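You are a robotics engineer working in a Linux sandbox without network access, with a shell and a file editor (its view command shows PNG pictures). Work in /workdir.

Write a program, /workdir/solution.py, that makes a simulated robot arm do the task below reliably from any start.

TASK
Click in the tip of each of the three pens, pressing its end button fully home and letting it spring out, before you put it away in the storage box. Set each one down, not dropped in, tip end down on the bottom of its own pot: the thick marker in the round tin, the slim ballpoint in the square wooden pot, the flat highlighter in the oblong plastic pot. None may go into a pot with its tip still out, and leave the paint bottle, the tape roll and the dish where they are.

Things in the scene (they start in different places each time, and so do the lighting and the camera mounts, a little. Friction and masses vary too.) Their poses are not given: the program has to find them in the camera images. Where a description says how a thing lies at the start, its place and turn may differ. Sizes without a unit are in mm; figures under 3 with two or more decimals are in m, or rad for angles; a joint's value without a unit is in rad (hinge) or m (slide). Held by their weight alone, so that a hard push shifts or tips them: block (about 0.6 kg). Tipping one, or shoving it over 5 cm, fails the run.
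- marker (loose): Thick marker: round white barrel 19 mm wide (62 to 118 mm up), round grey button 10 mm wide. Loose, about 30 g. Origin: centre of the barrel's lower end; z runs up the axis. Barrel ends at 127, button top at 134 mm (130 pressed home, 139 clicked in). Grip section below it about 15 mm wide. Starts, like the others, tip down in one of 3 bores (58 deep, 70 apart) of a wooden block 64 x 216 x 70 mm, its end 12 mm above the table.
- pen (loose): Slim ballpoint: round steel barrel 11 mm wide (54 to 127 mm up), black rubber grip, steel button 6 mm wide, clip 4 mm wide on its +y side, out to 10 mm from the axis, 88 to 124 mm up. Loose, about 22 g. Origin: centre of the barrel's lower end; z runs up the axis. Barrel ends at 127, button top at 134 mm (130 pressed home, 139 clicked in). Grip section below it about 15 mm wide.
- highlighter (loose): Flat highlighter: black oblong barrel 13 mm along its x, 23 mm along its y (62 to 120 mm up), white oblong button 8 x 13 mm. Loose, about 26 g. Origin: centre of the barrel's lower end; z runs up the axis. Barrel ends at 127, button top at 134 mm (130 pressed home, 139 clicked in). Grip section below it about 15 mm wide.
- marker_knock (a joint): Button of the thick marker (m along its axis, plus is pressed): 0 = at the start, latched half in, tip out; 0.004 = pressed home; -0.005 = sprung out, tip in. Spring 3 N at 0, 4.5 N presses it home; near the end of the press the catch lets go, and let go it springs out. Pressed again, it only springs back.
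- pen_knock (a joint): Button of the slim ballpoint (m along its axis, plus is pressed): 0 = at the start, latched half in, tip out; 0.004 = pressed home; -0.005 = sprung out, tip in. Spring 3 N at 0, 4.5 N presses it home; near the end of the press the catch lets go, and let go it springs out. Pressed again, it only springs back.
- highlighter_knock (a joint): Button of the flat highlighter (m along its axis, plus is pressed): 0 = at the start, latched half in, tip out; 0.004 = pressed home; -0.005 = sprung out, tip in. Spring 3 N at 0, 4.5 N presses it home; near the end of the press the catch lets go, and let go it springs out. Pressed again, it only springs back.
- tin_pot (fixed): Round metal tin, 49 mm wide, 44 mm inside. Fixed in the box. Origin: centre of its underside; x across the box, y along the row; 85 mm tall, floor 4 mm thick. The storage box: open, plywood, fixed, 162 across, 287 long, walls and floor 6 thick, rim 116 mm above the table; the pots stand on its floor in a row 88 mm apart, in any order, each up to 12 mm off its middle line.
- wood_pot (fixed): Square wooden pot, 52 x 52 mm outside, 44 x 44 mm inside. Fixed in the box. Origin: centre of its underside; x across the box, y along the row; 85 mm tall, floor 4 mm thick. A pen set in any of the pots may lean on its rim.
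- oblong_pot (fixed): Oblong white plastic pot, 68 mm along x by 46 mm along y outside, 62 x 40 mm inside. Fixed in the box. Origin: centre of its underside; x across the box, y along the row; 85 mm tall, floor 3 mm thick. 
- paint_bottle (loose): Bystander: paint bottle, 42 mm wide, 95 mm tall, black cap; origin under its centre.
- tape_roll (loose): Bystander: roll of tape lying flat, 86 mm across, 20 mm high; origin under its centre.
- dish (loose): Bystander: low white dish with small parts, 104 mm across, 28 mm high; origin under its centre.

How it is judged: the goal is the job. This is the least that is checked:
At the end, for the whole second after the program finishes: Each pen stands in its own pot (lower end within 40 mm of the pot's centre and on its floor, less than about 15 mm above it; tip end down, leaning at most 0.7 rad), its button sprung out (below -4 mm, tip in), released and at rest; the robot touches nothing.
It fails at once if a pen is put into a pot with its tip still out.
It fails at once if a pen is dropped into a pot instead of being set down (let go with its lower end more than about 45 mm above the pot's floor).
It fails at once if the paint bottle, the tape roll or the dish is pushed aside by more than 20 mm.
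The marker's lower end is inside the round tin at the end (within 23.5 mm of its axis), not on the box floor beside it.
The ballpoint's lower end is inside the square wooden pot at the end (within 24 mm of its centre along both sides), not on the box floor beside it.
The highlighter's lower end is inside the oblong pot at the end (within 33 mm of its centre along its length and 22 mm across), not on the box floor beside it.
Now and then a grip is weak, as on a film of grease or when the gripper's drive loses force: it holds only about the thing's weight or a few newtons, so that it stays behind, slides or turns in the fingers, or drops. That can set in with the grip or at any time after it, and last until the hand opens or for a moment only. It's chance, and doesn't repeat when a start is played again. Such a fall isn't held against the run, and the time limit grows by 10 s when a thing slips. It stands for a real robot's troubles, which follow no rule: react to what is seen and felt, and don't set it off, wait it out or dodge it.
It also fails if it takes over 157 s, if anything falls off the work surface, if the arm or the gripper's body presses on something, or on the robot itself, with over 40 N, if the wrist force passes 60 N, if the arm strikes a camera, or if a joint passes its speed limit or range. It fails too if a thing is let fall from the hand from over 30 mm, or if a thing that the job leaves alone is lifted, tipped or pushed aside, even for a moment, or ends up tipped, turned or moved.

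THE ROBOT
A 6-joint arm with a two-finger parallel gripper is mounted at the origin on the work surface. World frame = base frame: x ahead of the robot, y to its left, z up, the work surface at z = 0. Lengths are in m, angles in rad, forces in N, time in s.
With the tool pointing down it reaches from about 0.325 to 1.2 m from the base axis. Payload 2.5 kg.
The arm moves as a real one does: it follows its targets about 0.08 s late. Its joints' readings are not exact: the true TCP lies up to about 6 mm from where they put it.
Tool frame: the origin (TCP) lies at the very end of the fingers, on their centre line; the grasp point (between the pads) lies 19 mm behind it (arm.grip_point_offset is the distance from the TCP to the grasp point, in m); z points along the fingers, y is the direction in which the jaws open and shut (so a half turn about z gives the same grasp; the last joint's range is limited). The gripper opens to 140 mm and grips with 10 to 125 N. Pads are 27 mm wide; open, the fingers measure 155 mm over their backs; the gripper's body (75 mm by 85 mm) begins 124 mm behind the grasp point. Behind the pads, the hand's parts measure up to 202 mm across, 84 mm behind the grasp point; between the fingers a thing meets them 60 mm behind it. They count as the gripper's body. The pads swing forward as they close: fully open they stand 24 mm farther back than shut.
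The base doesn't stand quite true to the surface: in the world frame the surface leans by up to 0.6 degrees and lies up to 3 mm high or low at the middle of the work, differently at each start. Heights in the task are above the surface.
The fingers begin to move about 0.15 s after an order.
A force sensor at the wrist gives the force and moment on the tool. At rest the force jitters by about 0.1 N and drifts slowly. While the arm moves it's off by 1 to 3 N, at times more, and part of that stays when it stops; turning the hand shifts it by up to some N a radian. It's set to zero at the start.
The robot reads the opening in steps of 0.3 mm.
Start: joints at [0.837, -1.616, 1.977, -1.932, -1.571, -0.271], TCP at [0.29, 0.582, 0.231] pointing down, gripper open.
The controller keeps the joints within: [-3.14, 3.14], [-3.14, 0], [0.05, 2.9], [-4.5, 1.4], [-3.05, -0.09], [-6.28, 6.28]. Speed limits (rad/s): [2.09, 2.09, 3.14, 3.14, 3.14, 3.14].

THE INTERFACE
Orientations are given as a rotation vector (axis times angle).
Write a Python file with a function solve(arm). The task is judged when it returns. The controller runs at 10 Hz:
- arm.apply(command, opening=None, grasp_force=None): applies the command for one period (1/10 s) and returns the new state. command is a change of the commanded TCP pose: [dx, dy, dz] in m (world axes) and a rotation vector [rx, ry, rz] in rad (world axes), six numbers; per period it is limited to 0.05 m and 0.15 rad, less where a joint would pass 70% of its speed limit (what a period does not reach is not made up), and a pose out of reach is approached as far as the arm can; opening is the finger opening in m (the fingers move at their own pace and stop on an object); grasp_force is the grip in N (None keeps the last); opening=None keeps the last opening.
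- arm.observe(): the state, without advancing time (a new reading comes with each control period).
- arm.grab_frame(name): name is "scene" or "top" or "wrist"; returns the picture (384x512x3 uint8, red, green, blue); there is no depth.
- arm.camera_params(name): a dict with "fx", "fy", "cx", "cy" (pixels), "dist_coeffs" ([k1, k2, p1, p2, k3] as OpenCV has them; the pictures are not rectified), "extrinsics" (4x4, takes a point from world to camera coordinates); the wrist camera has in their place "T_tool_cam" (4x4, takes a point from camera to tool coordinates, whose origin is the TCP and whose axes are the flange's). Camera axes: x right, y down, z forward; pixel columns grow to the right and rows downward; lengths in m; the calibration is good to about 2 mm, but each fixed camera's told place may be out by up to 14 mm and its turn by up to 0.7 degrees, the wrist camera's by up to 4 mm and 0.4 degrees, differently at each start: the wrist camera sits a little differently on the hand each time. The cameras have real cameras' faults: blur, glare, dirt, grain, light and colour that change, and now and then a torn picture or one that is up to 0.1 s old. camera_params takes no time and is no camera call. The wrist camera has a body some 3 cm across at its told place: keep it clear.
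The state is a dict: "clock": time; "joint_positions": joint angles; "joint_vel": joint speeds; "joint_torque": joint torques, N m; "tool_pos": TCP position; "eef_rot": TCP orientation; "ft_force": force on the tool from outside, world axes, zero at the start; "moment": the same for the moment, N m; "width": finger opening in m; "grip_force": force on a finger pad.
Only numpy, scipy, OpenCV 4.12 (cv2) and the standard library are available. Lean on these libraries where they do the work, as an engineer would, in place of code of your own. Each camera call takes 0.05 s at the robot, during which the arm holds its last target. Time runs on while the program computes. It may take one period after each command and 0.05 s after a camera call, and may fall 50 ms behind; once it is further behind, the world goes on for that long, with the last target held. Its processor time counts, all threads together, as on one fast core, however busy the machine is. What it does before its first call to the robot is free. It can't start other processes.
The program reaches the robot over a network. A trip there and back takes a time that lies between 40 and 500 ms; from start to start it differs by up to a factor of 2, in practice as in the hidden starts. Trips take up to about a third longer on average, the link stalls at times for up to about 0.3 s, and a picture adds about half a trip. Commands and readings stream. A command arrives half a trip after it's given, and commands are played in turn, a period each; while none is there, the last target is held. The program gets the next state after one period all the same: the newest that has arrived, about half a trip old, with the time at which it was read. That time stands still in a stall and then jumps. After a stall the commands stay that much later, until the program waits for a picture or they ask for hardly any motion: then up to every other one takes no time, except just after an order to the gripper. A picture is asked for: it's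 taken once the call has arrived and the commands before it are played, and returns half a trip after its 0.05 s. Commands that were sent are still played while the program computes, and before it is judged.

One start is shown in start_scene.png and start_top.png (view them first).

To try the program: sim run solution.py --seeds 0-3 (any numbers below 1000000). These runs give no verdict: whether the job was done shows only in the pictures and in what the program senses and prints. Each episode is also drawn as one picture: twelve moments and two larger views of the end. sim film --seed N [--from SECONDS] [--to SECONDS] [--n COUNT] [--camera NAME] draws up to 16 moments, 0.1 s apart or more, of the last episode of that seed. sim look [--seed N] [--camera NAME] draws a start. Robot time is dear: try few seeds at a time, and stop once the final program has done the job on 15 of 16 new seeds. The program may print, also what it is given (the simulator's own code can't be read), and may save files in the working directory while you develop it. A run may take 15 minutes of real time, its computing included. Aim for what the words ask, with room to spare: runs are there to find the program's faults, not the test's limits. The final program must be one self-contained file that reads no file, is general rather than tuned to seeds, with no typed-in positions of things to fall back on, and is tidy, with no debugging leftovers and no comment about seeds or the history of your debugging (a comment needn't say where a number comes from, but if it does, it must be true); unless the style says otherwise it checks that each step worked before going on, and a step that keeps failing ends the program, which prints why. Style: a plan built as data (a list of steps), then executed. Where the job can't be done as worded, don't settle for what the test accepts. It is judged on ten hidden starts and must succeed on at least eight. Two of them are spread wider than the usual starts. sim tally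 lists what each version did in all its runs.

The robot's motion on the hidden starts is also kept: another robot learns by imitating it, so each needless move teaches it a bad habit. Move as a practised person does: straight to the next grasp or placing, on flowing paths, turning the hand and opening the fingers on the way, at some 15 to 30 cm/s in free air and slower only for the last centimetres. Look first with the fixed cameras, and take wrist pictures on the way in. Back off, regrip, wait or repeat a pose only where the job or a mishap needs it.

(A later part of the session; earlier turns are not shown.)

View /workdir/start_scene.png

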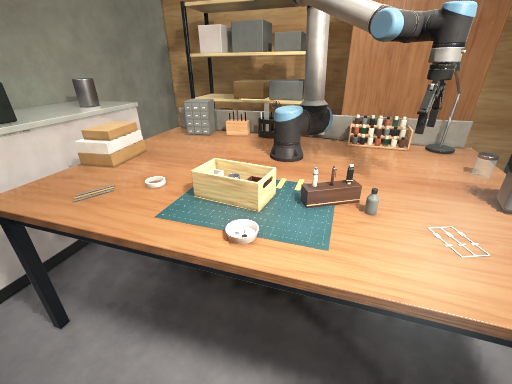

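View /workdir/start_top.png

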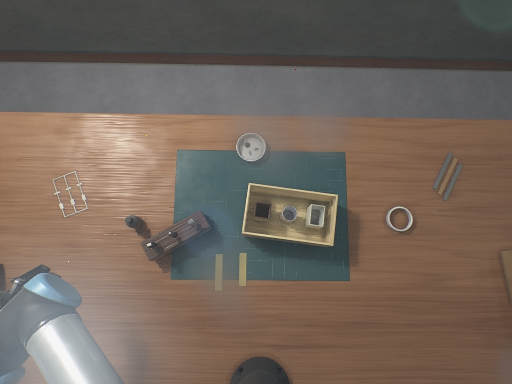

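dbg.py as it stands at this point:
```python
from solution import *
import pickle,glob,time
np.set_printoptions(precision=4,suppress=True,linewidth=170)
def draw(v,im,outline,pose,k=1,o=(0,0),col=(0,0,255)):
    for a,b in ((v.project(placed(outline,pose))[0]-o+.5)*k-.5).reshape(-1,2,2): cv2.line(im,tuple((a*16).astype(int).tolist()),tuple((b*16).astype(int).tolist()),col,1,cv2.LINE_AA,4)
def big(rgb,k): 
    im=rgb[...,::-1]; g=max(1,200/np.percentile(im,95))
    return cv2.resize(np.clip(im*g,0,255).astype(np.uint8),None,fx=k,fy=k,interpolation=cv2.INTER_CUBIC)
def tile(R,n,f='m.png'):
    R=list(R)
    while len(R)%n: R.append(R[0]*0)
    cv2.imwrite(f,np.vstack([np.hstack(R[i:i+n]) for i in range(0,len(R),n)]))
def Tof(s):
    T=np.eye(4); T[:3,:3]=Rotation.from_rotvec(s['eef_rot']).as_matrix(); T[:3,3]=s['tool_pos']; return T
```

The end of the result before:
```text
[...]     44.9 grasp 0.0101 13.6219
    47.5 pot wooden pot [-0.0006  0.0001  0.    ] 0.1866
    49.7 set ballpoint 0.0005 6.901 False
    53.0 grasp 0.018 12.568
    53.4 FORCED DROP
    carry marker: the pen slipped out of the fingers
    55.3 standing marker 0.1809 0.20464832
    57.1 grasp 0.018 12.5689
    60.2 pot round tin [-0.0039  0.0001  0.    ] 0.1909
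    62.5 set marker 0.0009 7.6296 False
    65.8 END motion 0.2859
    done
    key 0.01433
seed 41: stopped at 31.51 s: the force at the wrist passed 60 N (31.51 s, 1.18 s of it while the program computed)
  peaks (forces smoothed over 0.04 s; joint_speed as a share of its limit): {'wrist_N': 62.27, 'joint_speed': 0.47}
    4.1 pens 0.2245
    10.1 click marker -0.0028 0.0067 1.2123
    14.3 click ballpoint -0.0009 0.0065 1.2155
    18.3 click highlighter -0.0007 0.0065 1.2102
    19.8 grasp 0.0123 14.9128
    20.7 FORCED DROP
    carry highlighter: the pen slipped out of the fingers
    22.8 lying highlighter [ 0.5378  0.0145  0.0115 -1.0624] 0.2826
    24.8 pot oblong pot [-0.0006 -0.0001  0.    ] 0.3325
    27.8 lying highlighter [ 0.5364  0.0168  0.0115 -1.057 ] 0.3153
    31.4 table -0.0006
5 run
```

```bash
cd /workdir; python3 - <<'E'
from dbg import *
log,pics,notes=pickle.load(open('d/run_0.01433.pkl','rb')); p=np.array([.2902,.5816,.2312])
for c,o,s in log:
    p+=c[:3]
    if 31.6<s['clock']<33.8 or 40<s['clock']<41.4: print('%.2f'%s['clock'],(p*1e3).round(1),(s['tool_pos']*1e3).round(2),s['ft_force'].round(1),'%.2f %.1f'%(2*s['grip_force'],s['width']*1e3),s['moment'].round(2),o)
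tile([big(q[1],1) for q in pics[-3:]],3)
E
sim film --seed 41 --from 31.2 --to 31.5 --n 4 --camera wrist; sim film --seed 41 --from 31.2 --to 31.5 --n 2 --camera scene
```

View /workdir/m.png

```text
31.69 [669.8   1.6  14.8] [669.81   1.68  15.74] [ 0.3 -0.4  0.1] 0.00 42.0 [-0.87 -1.46 -0.  ] None
31.79 [669.8   1.6  14.4] [669.82   1.69  15.5 ] [ 0.3 -0.2 -0. ] 0.00 42.0 [-0.87 -1.46  0.01] None
31.87 [669.8   1.6  14.2] [669.83   1.68  15.3 ] [ 0.2 -0.4 -0. ] 0.00 42.0 [-0.87 -1.45  0.01] None
31.97 [669.8   1.6  14. ] [669.83   1.69  14.82] [ 0.5 -0.3  0.2] 0.00 42.0 [-0.88 -1.46  0.01] None
32.08 [669.8   1.6  13.5] [669.82   1.7   14.39] [ 0.2 -0.  -0.2] 0.00 42.0 [-0.87 -1.46  0.01] None
32.20 [669.8   1.6  13.1] [669.84   1.69  14.12] [ 0.3 -0.   0. ] 0.00 42.0 [-0.88 -1.46  0.02] None
32.30 [669.8   1.6  12.8] [669.83   1.68  13.8 ] [ 0.2 -0.2 -0.1] 0.00 42.0 [-0.88 -1.45  0.01] None
32.39 [669.8   1.6  12.5] [669.83   1.68  13.38] [-0.1 -0.1  0.1] 0.00 42.0 [-0.88 -1.46  0.01] None
32.49 [669.8   1.6  12.1] [669.82   1.7   12.99] [ 0.  -0.2  0.1] 0.00 42.0 [-0.87 -1.46  0.01] None
32.58 [669.8   1.6  11.7] [669.82   1.69  12.74] [ 0.  -0.3  0.1] 0.00 42.0 [-0.88 -1.46  0.01] None
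32.67 [669.8   1.6  11.4] [669.82   1.68  12.44] [ 0.1 -0.4  1.1] 0.96 42.0 [-0.77 -1.25  0.01] None
32.79 [669.8   1.6  11.1] [669.86   1.68  12.09] [-0.2 -0.4  4.8] 4.56 42.0 [-0.42 -0.41  0.05] None
32.90 [669.8   1.6  15.1] [669.87   1.66  11.92] [-0.6 -0.4  8.4] 8.30 42.0 [-0.01  0.54  0.1 ] None
33.00 [669.8   1.6  15.1] [669.89   1.65  11.83] [-1.  -0.5 11.5] 11.41 42.0 [0.32 1.32 0.15] 0.0
33.09 [669.8   1.6  15.1] [669.81   1.68  12.82] [ 0.3 -0.5 -0.1] 0.01 42.0 [-0.9  -1.52 -0.01] None
33.19 [669.8   1.6  15.1] [669.98   1.64  15.04] [ 0.3 -0.3  0.7] 0.00 42.0 [-0.86 -1.43 -0.01] None
33.28 [669.8   1.6  15.1] [669.93   1.65  15.15] [-0.1 -0.3  0.1] 0.00 34.1 [-0.88 -1.45  0.01] None
33.39 [669.8   1.6  15.1] [669.84   1.69  15.14] [-0.4 -0.2  1.1] 28.86 12.3 [-0.74 -1.16  0.02] None
33.50 [669.8   1.6  17.5] [669.84   1.69  15.13] [-0.3 -0.3  0.8] 28.87 12.3 [-0.77 -1.24  0.01] None
33.60 [669.8   1.6  23.7] [669.84   1.68  15.12] [-0.2 -0.3  0.8] 28.87 12.3 [-0.77 -1.25  0.  ] None
33.68 [669.8   1.6  33.7] [669.74   1.7   15.74] [-0.2 -0.  -0.7] 28.77 12.3 [-0.93 -1.55  0.01] None
33.79 [669.8   1.6  47.5] [669.66   1.73  19.48] [ 0.6  0.2 -1.4] 28.77 12.3 [-0.93 -1.54  0.02] None
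40.09 [ 564.6 -291.1  118.5] [ 564.56 -291.07  119.7 ] [ 0.3 -0.3 -0.2] 28.74 12.3 [-0.18 -1.73  0.01] None
40.19 [ 564.6 -291.1  118.4] [ 564.57 -291.1   119.11] [ 0.2 -0.4 -0.1] 28.74 12.3 [-0.18 -1.74  0.01] None
40.29 [ 564.6 -291.1  117.8] [ 564.52 -291.07  118.53] [ 0.3 -0.6 -0.4] 28.74 12.3 [-0.18 -1.75  0.01] None
40.40 [ 564.6 -291.1  117.2] [ 564.55 -291.07  118.45] [ 0.2 -0.4 -0.3] 28.74 12.3 [-0.19 -1.74  0.01] None
40.49 [ 564.6 -291.1  117.1] [ 564.56 -291.08  118.27] [ 0.1 -0.7 -0.2] 28.74 12.3 [-0.18 -1.74  0.  ] None
40.58 [ 564.6 -291.1  117. ] [ 564.56 -291.08  117.75] [ 0.2 -0.5 -0.1] 28.74 12.3 [-0.18 -1.74  0.01] None
40.68 [ 564.6 -291.1  116.4] [ 564.58 -291.14  117.47] [ 0.5 -0.1  5.2] 29.55 12.3 [ 0.05 -0.37 -0.06] None
40.80 [ 564.6 -291.2  117.5] [ 564.63 -291.16  117.44] [0.5 0.1 6.6] 29.70 12.3 [ 0.13 -0.04 -0.08] 0.042
40.88 [ 564.6 -291.2  117.5] [ 564.64 -291.2   117.35] [0.5 0.2 9.1] 30.06 12.3 [ 0.23  0.62 -0.11] 0.042
41.00 [ 564.6 -291.2  117.5] [ 564.65 -291.25  117.4 ] [0.2 0.3 7.1] 29.78 12.3 [ 0.18  0.12 -0.11] None
41.10 [ 564.6 -291.2  117.5] [ 564.64 -291.19  117.59] [ 0.1 -0.1 -0.1] 0.00 19.9 [-0.19 -1.67  0.  ] None
41.18 [ 564.6 -291.2  117.5] [ 564.59 -291.16  117.51] [ 0.2  0.1 -0.2] 0.00 40.1 [-0.19 -1.68  0.01] None
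41.28 [ 564.6 -291.2  121.3] [ 564.57 -291.16  117.48] [ 0.3 -0.1 -0.2] 0.00 42.0 [-0.19 -1.67  0.01] None
41.39 [ 564.6 -291.2  131.6] [ 564.55 -291.14  117.47] [ 0.3 -0.1 -0.2] 0.00 42.0 [-0.19 -1.67  0.02] None
picture: /workdir/pics/part_4_41.png
picture: /workdir/pics/part_5_41.png
```

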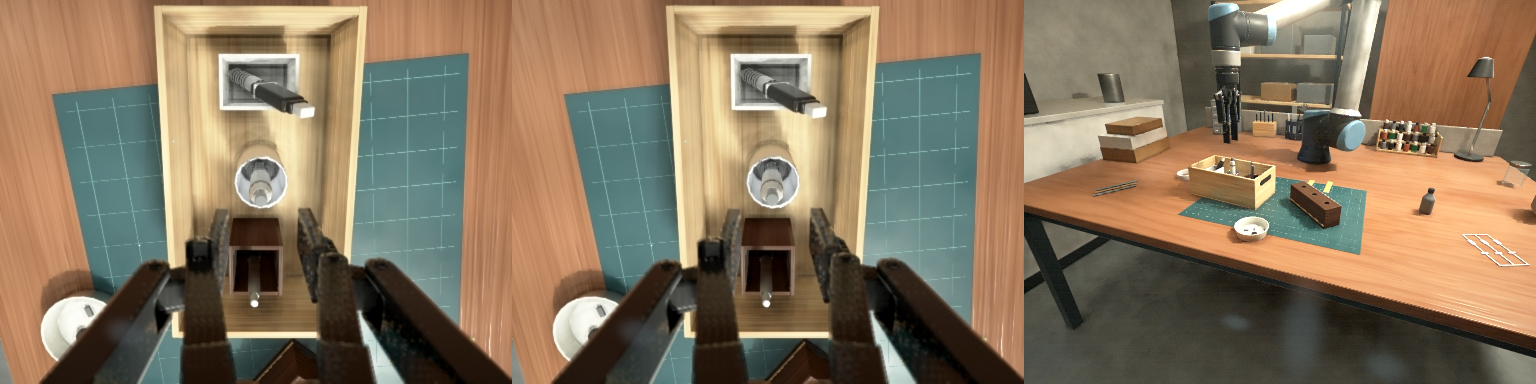

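```bash
cd /workdir; cat solution.py rec.py inj.py > dev.py; cat >> dev.py <<'E'
WHICH={1:10}
_g=Job.grasp_on_table; _s=Hand.step
def g(self,grasp):
    def st(h,p):
        _s(h,p); print('%.2f'%h.state['clock'],h.pose,h.state['tool_pos'],Rotation.from_rotvec(h.state['eef_rot']).as_euler('ZYX'),h.state['ft_force'].round(1))
    Hand.step=st; print(grasp); _g(self,grasp); raise SystemError
Job.grasp_on_table=g
Job.click=lambda s,p:None
E
sim run dev.py --seeds 41 | tail -60
```

```text
    17.65 [ 0.6103  0.0504  0.0229  3.3032 -0.7854] [0.6103 0.0504 0.0242] [-2.98   -0.7853 -3.1416] [-0.1 -0.8  0.5]
    17.74 [ 0.6103  0.0504  0.0229  3.3032 -0.7854] [0.6103 0.0504 0.0233] [-2.98   -0.7853  3.1416] [-0.  -0.5  0.2]
    17.86 [ 0.6103  0.0504  0.022   3.3032 -0.7854] [0.6102 0.0504 0.0229] [-2.98   -0.7854  3.1416] [-0.3 -0.6  0.3]
    17.93 [ 0.6103  0.0504  0.0216  3.3032 -0.7854] [0.6103 0.0504 0.0228] [-2.98   -0.7854  3.1415] [-0.3 -0.6  0.5]
    17.96 [ 0.6103  0.0504  0.0215  3.3032 -0.7854] [0.6103 0.0504 0.0228] [-2.9799 -0.7854  3.1416] [-0.2 -0.7  0.7]
    18.15 [ 0.6103  0.0504  0.0215  3.3032 -0.7854] [0.6103 0.0504 0.0217] [-2.98   -0.7854  3.1416] [-0.2 -0.4  0.4]
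    18.25 [ 0.6103  0.0504  0.0204  3.3032 -0.7854] [0.6103 0.0504 0.0215] [-2.98   -0.7854  3.1416] [-0.2 -0.5  0.3]
    18.33 [ 0.6103  0.0504  0.0202  3.3032 -0.7854] [0.6103 0.0504 0.0215] [-2.9799 -0.7854  3.1416] [-0.4 -0.3  0.4]
    18.43 [ 0.6103  0.0504  0.0202  3.3032 -0.7854] [0.6103 0.0504 0.021 ] [-2.98   -0.7853 -3.1416] [-0.1 -0.6  0.5]
    18.54 [ 0.6103  0.0504  0.0197  3.3032 -0.7854] [0.6102 0.0504 0.0203] [-2.98   -0.7854  3.1416] [-0.2 -0.6  0. ]
    18.66 [ 0.6103  0.0504  0.019   3.3032 -0.7854] [0.6103 0.0504 0.0202] [-2.9799 -0.7854  3.1416] [-0.2 -0.5  0.2]
    18.75 [ 0.6103  0.0504  0.0189  3.3032 -0.7854] [0.6103 0.0504 0.0199] [-2.98   -0.7853 -3.1416] [-0.2 -0.4  0.3]
    18.85 [ 0.6103  0.0504  0.0186  3.3032 -0.7854] [0.6103 0.0504 0.0193] [-2.9799 -0.7854  3.1416] [-0.1 -0.3 -0. ]
    18.94 [ 0.6103  0.0504  0.018   3.3032 -0.7854] [0.6103 0.0504 0.0189] [-2.9799 -0.7854  3.1416] [-0.1 -0.4  0.1]
    19.04 [ 0.6103  0.0504  0.0176  3.3032 -0.7854] [0.6103 0.0504 0.0187] [-2.98   -0.7854  3.1416] [-0.1 -0.6  0.2]
    19.13 [ 0.6103  0.0504  0.0174  3.3032 -0.7854] [0.6103 0.0504 0.0183] [-2.98   -0.7853  3.1416] [-0.1 -0.7  0.2]
    19.25 [ 0.6103  0.0504  0.017   3.3032 -0.7854] [0.6103 0.0504 0.0178] [-2.98   -0.7854  3.1416] [-0.1 -0.6  0. ]
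    19.34 [ 0.6103  0.0504  0.0165  3.3032 -0.7854] [0.6103 0.0504 0.0175] [-2.9799 -0.7854  3.1416] [ 0.  -0.7  0.2]
    19.44 [ 0.6103  0.0504  0.0162  3.3032 -0.7854] [0.6103 0.0504 0.0172] [-2.9799 -0.7854  3.1416] [-0.1 -0.5  0.1]
    19.55 [ 0.6103  0.0504  0.0159  3.3032 -0.7854] [0.6103 0.0504 0.0167] [-2.98   -0.7854  3.1416] [-0.  -0.6  0.1]
    19.65 [ 0.6103  0.0504  0.0154  3.3032 -0.7854] [0.6103 0.0504 0.0163] [-2.9799 -0.7854  3.1416] [ 0.1 -0.4 -0. ]
    19.76 [ 0.6103  0.0504  0.015   3.3032 -0.7854] [0.6103 0.0504 0.016 ] [-2.98   -0.7854  3.1416] [ 0.1 -0.6 -0.1]
    19.85 [ 0.6103  0.0504  0.0147  3.3032 -0.7854] [0.6103 0.0504 0.0156] [-2.9799 -0.7854  3.1416] [ 0.1 -0.6  0.1]
    19.95 [ 0.6103  0.0504  0.0143  3.3032 -0.7854] [0.6103 0.0504 0.0152] [-2.98   -0.7854  3.1416] [ 0.1 -0.6 -0.1]
    20.04 [ 0.6103  0.0504  0.0139  3.3032 -0.7854] [0.6103 0.0504 0.0149] [-2.98   -0.7854  3.1416] [ 0.1 -0.7 -0.3]
    20.16 [ 0.6103  0.0504  0.0136  3.3032 -0.7854] [0.6103 0.0504 0.0145] [-2.9799 -0.7854  3.1416] [ 0.1 -0.7  0. ]
    20.26 [ 0.6103  0.0504  0.0132  3.3032 -0.7854] [0.6103 0.0504 0.014 ] [-2.9799 -0.7854  3.1416] [ 0.3 -0.5  0.1]
    20.35 [ 0.6103  0.0504  0.0127  3.3032 -0.7854] [0.6103 0.0504 0.0137] [-2.98   -0.7854 -3.1416] [ 0.2 -0.6  0.2]
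    20.44 [ 0.6103  0.0504  0.0124  3.3032 -0.7854] [0.6103 0.0504 0.0134] [-2.98   -0.7854  3.1416] [ 0.  -0.5  0.4]
    20.54 [ 0.6103  0.0504  0.0121  3.3032 -0.7854] [0.6103 0.0504 0.013 ] [-2.9799 -0.7854  3.1416] [ 0.3 -0.7  1.2]
    20.65 [ 0.6103  0.0504  0.0117  3.3032 -0.7854] [0.6103 0.0504 0.0126] [-2.98   -0.7854 -3.1415] [ 0.1 -0.2  4. ]
    20.6 table -0.0056
    20.76 [ 0.6103  0.0504  0.0156  3.3032 -0.7854] [0.6103 0.0504 0.0124] [-2.98   -0.7854 -3.1414] [-0.2  0.1  8. ]
    20.86 [ 0.6103  0.0504  0.0156  3.3032 -0.7854] [0.6103 0.0504 0.0123] [-2.98   -0.7854 -3.1413] [-0.4  0.2 11.7]
    20.96 [ 0.6103  0.0504  0.0156  3.3032 -0.7854] [0.6102 0.0504 0.0143] [-2.9799 -0.7856  3.1415] [-0.3 -0.7  0.5]
    21.05 [ 0.6103  0.0504  0.0156  3.3032 -0.7854] [0.6104 0.0504 0.0157] [-2.98   -0.785  -3.1415] [-0.1 -0.7  0.3]
    21.16 [ 0.6103  0.0504  0.0156  3.3032 -0.7854] [0.6103 0.0504 0.0157] [-2.98   -0.7853 -3.1416] [-0.2 -0.8 -0.1]
    21.25 [ 0.6103  0.0504  0.0156  3.3032 -0.7854] [0.6103 0.0504 0.0157] [-2.9799 -0.7854 -3.1416] [-0.3 -0.6  1.6]
    21.2 grasp 0.0123 13.9618
    Traceback (most recent call last):
      File "/workdir/dev.py", line 1009, in solve
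        try: _solve(r)
             ~~~~~~^^^
      File "/workdir/dev.py", line 986, in solve
        if execute(job, [(job.survey,), (job.inspect_block,)]) and execute(job, job.plan()):
                                                                   ~~~~~~~^^^^^^^^^^^^^^^^^
      File "/workdir/dev.py", line 964, in execute
        steps[:0] = action(*args) or []
                    ~~~~~~^^^^^^^
      File "/workdir/dev.py", line 889, in pick_lying
        width, table = self.grasp_on_table(self.lying_grasp(pen.lying, 0.100, -SLANT))
                       ~~~~~~~~~~~~~~~~~~~^^^^^^^^^^^^^^^^^^^^^^^^^^^^^^^^^^^^^^^^^^^^
      File "/workdir/dev.py", line 1030, in g
        Hand.step=st; print(grasp); _g(self,grasp); raise SystemError
                                                    ^^^^^^^^^^^^^^^^^
    SystemError
    
    key 0.01794
seed 41 drawn, picture: /workdir/pics/film_62_41.png
1 run
```

```bash
cd /workdir; sed -i '/^Job.click=lambda/d' dev.py; sim run dev.py --seeds 38 | tail -70 | cut -c1-150
```

```text
seed 38: stopped at 33.09 s: the force at the wrist passed 60 N (33.09 s, 1.16 s of it while the program computed)
  peaks (forces smoothed over 0.04 s; joint_speed as a share of its limit): {'wrist_N': 63.99, 'joint_speed': 0.41}
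  printed:
    0.5 survey [ 0.6227 -0.295   0.     -0.2094] [0.492 0.108 0.    0.   ] {'round tin': array([-0.0019,  0.088 ,  0.    ]), 'wooden pot': array([ 0.0
    5.0 tip [-0.0021 -0.0014  0.    ] 0.144
    5.1 block [ 0.6156 -0.3076  0.0087 -0.3045] [-0.0071 -0.0126  0.0087 -0.0951] 0.2165
    5.1 pens 0.0159
    10.7 align 0.0002 0.1768
    10.7 click highlighter -0.0023 0.0068 1.2049
    15.2 click marker -0.0005 0.0065 1.2027
    19.7 click ballpoint -0.0006 0.0057 1.2879
    21.2 grasp 0.0101 13.6143
    22.1 FORCED DROP
    carry ballpoint: the pen slipped out of the fingers
    24.3 lying ballpoint [ 0.5839 -0.1819  0.0128  0.475 ] 0.1347
    26.0 box [ 0.4851  0.0961 -0.0001 -0.0156] [ 0.0011 -0.0011 -0.0055 -0.0156] 0.2152
    26.0 pot wooden pot [-0.0025  0.0001  0.    ] 0.2191
    29.4 lying ballpoint [ 0.5837 -0.1803  0.0128  0.4961] 0.1733
    [ 0.5456 -0.1099  0.0053 -1.0747  0.    ]
    29.54 [ 0.5327 -0.0826  0.2134 -1.0937  0.    ] [ 0.5313 -0.0796  0.2153] [-1.0958 -0.      3.1416] [-0.   0.   0.2]
    29.65 [ 0.536  -0.0895  0.2088 -1.0889  0.    ] [ 0.5317 -0.0803  0.2149] [-1.0952 -0.0001 -3.1415] [-0.1  0.7  0.6]
    29.75 [ 0.5394 -0.0967  0.204  -1.0839  0.    ] [ 0.5335 -0.084   0.2126] [-1.0925 -0.0002 -3.1414] [0.1 0.6 0.6]
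    29.84 [ 0.5428 -0.104   0.1993 -1.0789  0.    ] [ 0.5363 -0.0901  0.2085] [-1.0883 -0.0002 -3.1414] [-0.2  0.7  0. ]
    29.94 [ 0.5452 -0.1092  0.1958 -1.0752  0.    ] [ 0.5395 -0.0969  0.2039] [-1.0837  0.      3.1416] [-0.7  0.4  0.1]
    30.03 [ 0.5456 -0.1099  0.1953 -1.0747  0.    ] [ 0.5424 -0.1032  0.1998] [-1.0794 -0.     -3.1416] [-0.1 -0.1 -0. ]
    30.14 [ 0.5456 -0.1099  0.1925 -1.0747  0.    ] [ 0.5449 -0.1086  0.1962] [-1.0758  0.0001  3.1415] [-0.4 -0.5 -0.6]
    30.24 [ 0.5456 -0.1099  0.1849 -1.0747  0.    ] [ 0.5456 -0.1099  0.195 ] [-1.075   0.      3.1415] [-0.1  0.2  0.4]
    30.34 [ 0.5456 -0.1099  0.1725 -1.0747  0.    ] [ 0.5458 -0.1101  0.1921] [-1.0748 -0.0004 -3.1414] [-0.3  0.   1.3]
    30.44 [ 0.5456 -0.1099  0.1553 -1.0747  0.    ] [ 0.5458 -0.1101  0.1846] [-1.0747 -0.0005 -3.1413] [0.1 0.2 1. ]
    30.52 [ 0.5456 -0.1099  0.1353 -1.0747  0.    ] [ 0.5458 -0.1101  0.1757] [-1.0747 -0.0004 -3.1414] [-0.1  0.6  0.9]
    30.65 [ 0.5456 -0.1099  0.1153 -1.0747  0.    ] [ 0.5458 -0.11    0.1546] [-1.0747 -0.0003 -3.1414] [0.6 0.3 0.7]
    30.74 [ 0.5456 -0.1099  0.0953 -1.0747  0.    ] [ 0.5458 -0.1101  0.1372] [-1.0747 -0.0004 -3.1414] [ 0.7 -0.2  0.1]
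    30.84 [ 0.5456 -0.1099  0.0755 -1.0747  0.    ] [ 0.5457 -0.11    0.1171] [-1.0747 -0.0001 -3.1415] [0.2 0.4 0.5]
    30.93 [ 0.5456 -0.1099  0.0584 -1.0747  0.    ] [ 0.5457 -0.11    0.0988] [-1.0747 -0.0001 -3.1416] [-0.3  0.5  0.5]
    31.04 [ 0.5456 -0.1099  0.0445 -1.0747  0.    ] [ 0.5456 -0.11    0.0774] [-1.0747  0.0001  3.1415] [-0.4 -0.  -0.6]
    31.14 [ 0.5456 -0.1099  0.034  -1.0747  0.    ] [ 0.5455 -0.1099  0.06  ] [-1.0747  0.0002  3.1414] [-0.7  0.6 -1.4]
    31.24 [ 0.5456 -0.1099  0.0268 -1.0747  0.    ] [ 0.5455 -0.1099  0.0459] [-1.0747  0.0003  3.1414] [-0.4  0.4 -0.7]
    31.34 [ 0.5456 -0.1099  0.021  -1.0747  0.    ] [ 0.5455 -0.1099  0.0351] [-1.0747  0.0003  3.1414] [-0.5  0.1 -0.8]
    31.44 [ 0.5456 -0.1099  0.0165 -1.0747  0.    ] [ 0.5455 -0.1099  0.0274] [-1.0747  0.0003  3.1414] [-0.3  0.1 -0.4]
    31.52 [ 0.5456 -0.1099  0.0133 -1.0747  0.    ] [ 0.5455 -0.1099  0.0229] [-1.0747  0.0001  3.1415] [-0.2  0.1  0.1]
    31.64 [ 0.5456 -0.1099  0.0117 -1.0747  0.    ] [ 0.5455 -0.1099  0.0169] [-1.0748  0.0002  3.1415] [ 0.   0.1 -0.2]
    31.74 [ 0.5456 -0.1099  0.0113 -1.0747  0.    ] [ 0.5455 -0.1099  0.0137] [-1.0747  0.0002  3.1415] [-0.5 -0.  -0.3]
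    31.83 [ 0.5456 -0.1099  0.0113 -1.0747  0.    ] [ 0.5455 -0.1099  0.0119] [-1.0747  0.0002  3.1415] [-0.4 -0.2 -0.5]
    31.93 [ 0.5456 -0.1099  0.0093 -1.0747  0.    ] [ 0.5455 -0.1099  0.0114] [-1.0747  0.0002  3.1415] [-0.4 -0.1  0.2]
    32.02 [ 0.5456 -0.1099  0.0084 -1.0747  0.    ] [ 0.5456 -0.1099  0.0113] [-1.0747  0.0001  3.1415] [-0.5 -0.1  0.5]
    32.13 [ 0.5456 -0.1099  0.0083 -1.0747  0.    ] [ 0.5456 -0.11    0.0098] [-1.0747 -0.0001 -3.1415] [-0.4 -0.1  0.2]
    32.23 [ 0.5456 -0.1099  0.0068 -1.0747  0.    ] [ 0.5456 -0.1099  0.0086] [-1.0747  0.      3.1416] [0.1 0.2 0.1]
    32.34 [ 0.5456 -0.1099  0.0056 -1.0747  0.    ] [ 0.5456 -0.1099  0.0082] [-1.0747  0.      3.1416] [0.1 0.3 0.6]
    32.42 [ 0.5456 -0.1099  0.0052 -1.0747  0.    ] [ 0.5456 -0.11    0.0073] [-1.0747 -0.0001 -3.1415] [ 0.  -0.   0.3]
    32.54 [ 0.5456 -0.1099  0.0043 -1.0747  0.    ] [ 0.5456 -0.1099  0.0058] [-1.0747  0.      3.1415] [-0.2 -0.2 -0.3]
    32.64 [ 0.5456 -0.1099  0.0028 -1.0747  0.    ] [ 0.5456 -0.1099  0.0052] [-1.0748  0.      3.1416] [-0.3 -0.1 -0.1]
    32.74 [ 0.5456 -0.1099  0.0022 -1.0747  0.    ] [ 0.5456 -0.1099  0.0044] [-1.0747 -0.     -3.1416] [0.1 0.3 0.1]
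    32.83 [ 0.5456 -0.1099  0.0014 -1.0747  0.    ] [ 0.5456 -0.1099  0.0031] [-1.0747 -0.0001 -3.1416] [-0.  -0.1 -0.3]
    32.94 [ 0.5456 -0.1099  0.0001 -1.0747  0.    ] [ 0.5458 -0.1099  0.0024] [-1.0747 -0.0002 -3.1413] [-6.7  4.3 16.9]
    32.9 table -0.0029
seed 38 drawn, picture: /workdir/pics/film_63_38.png
1 run
```

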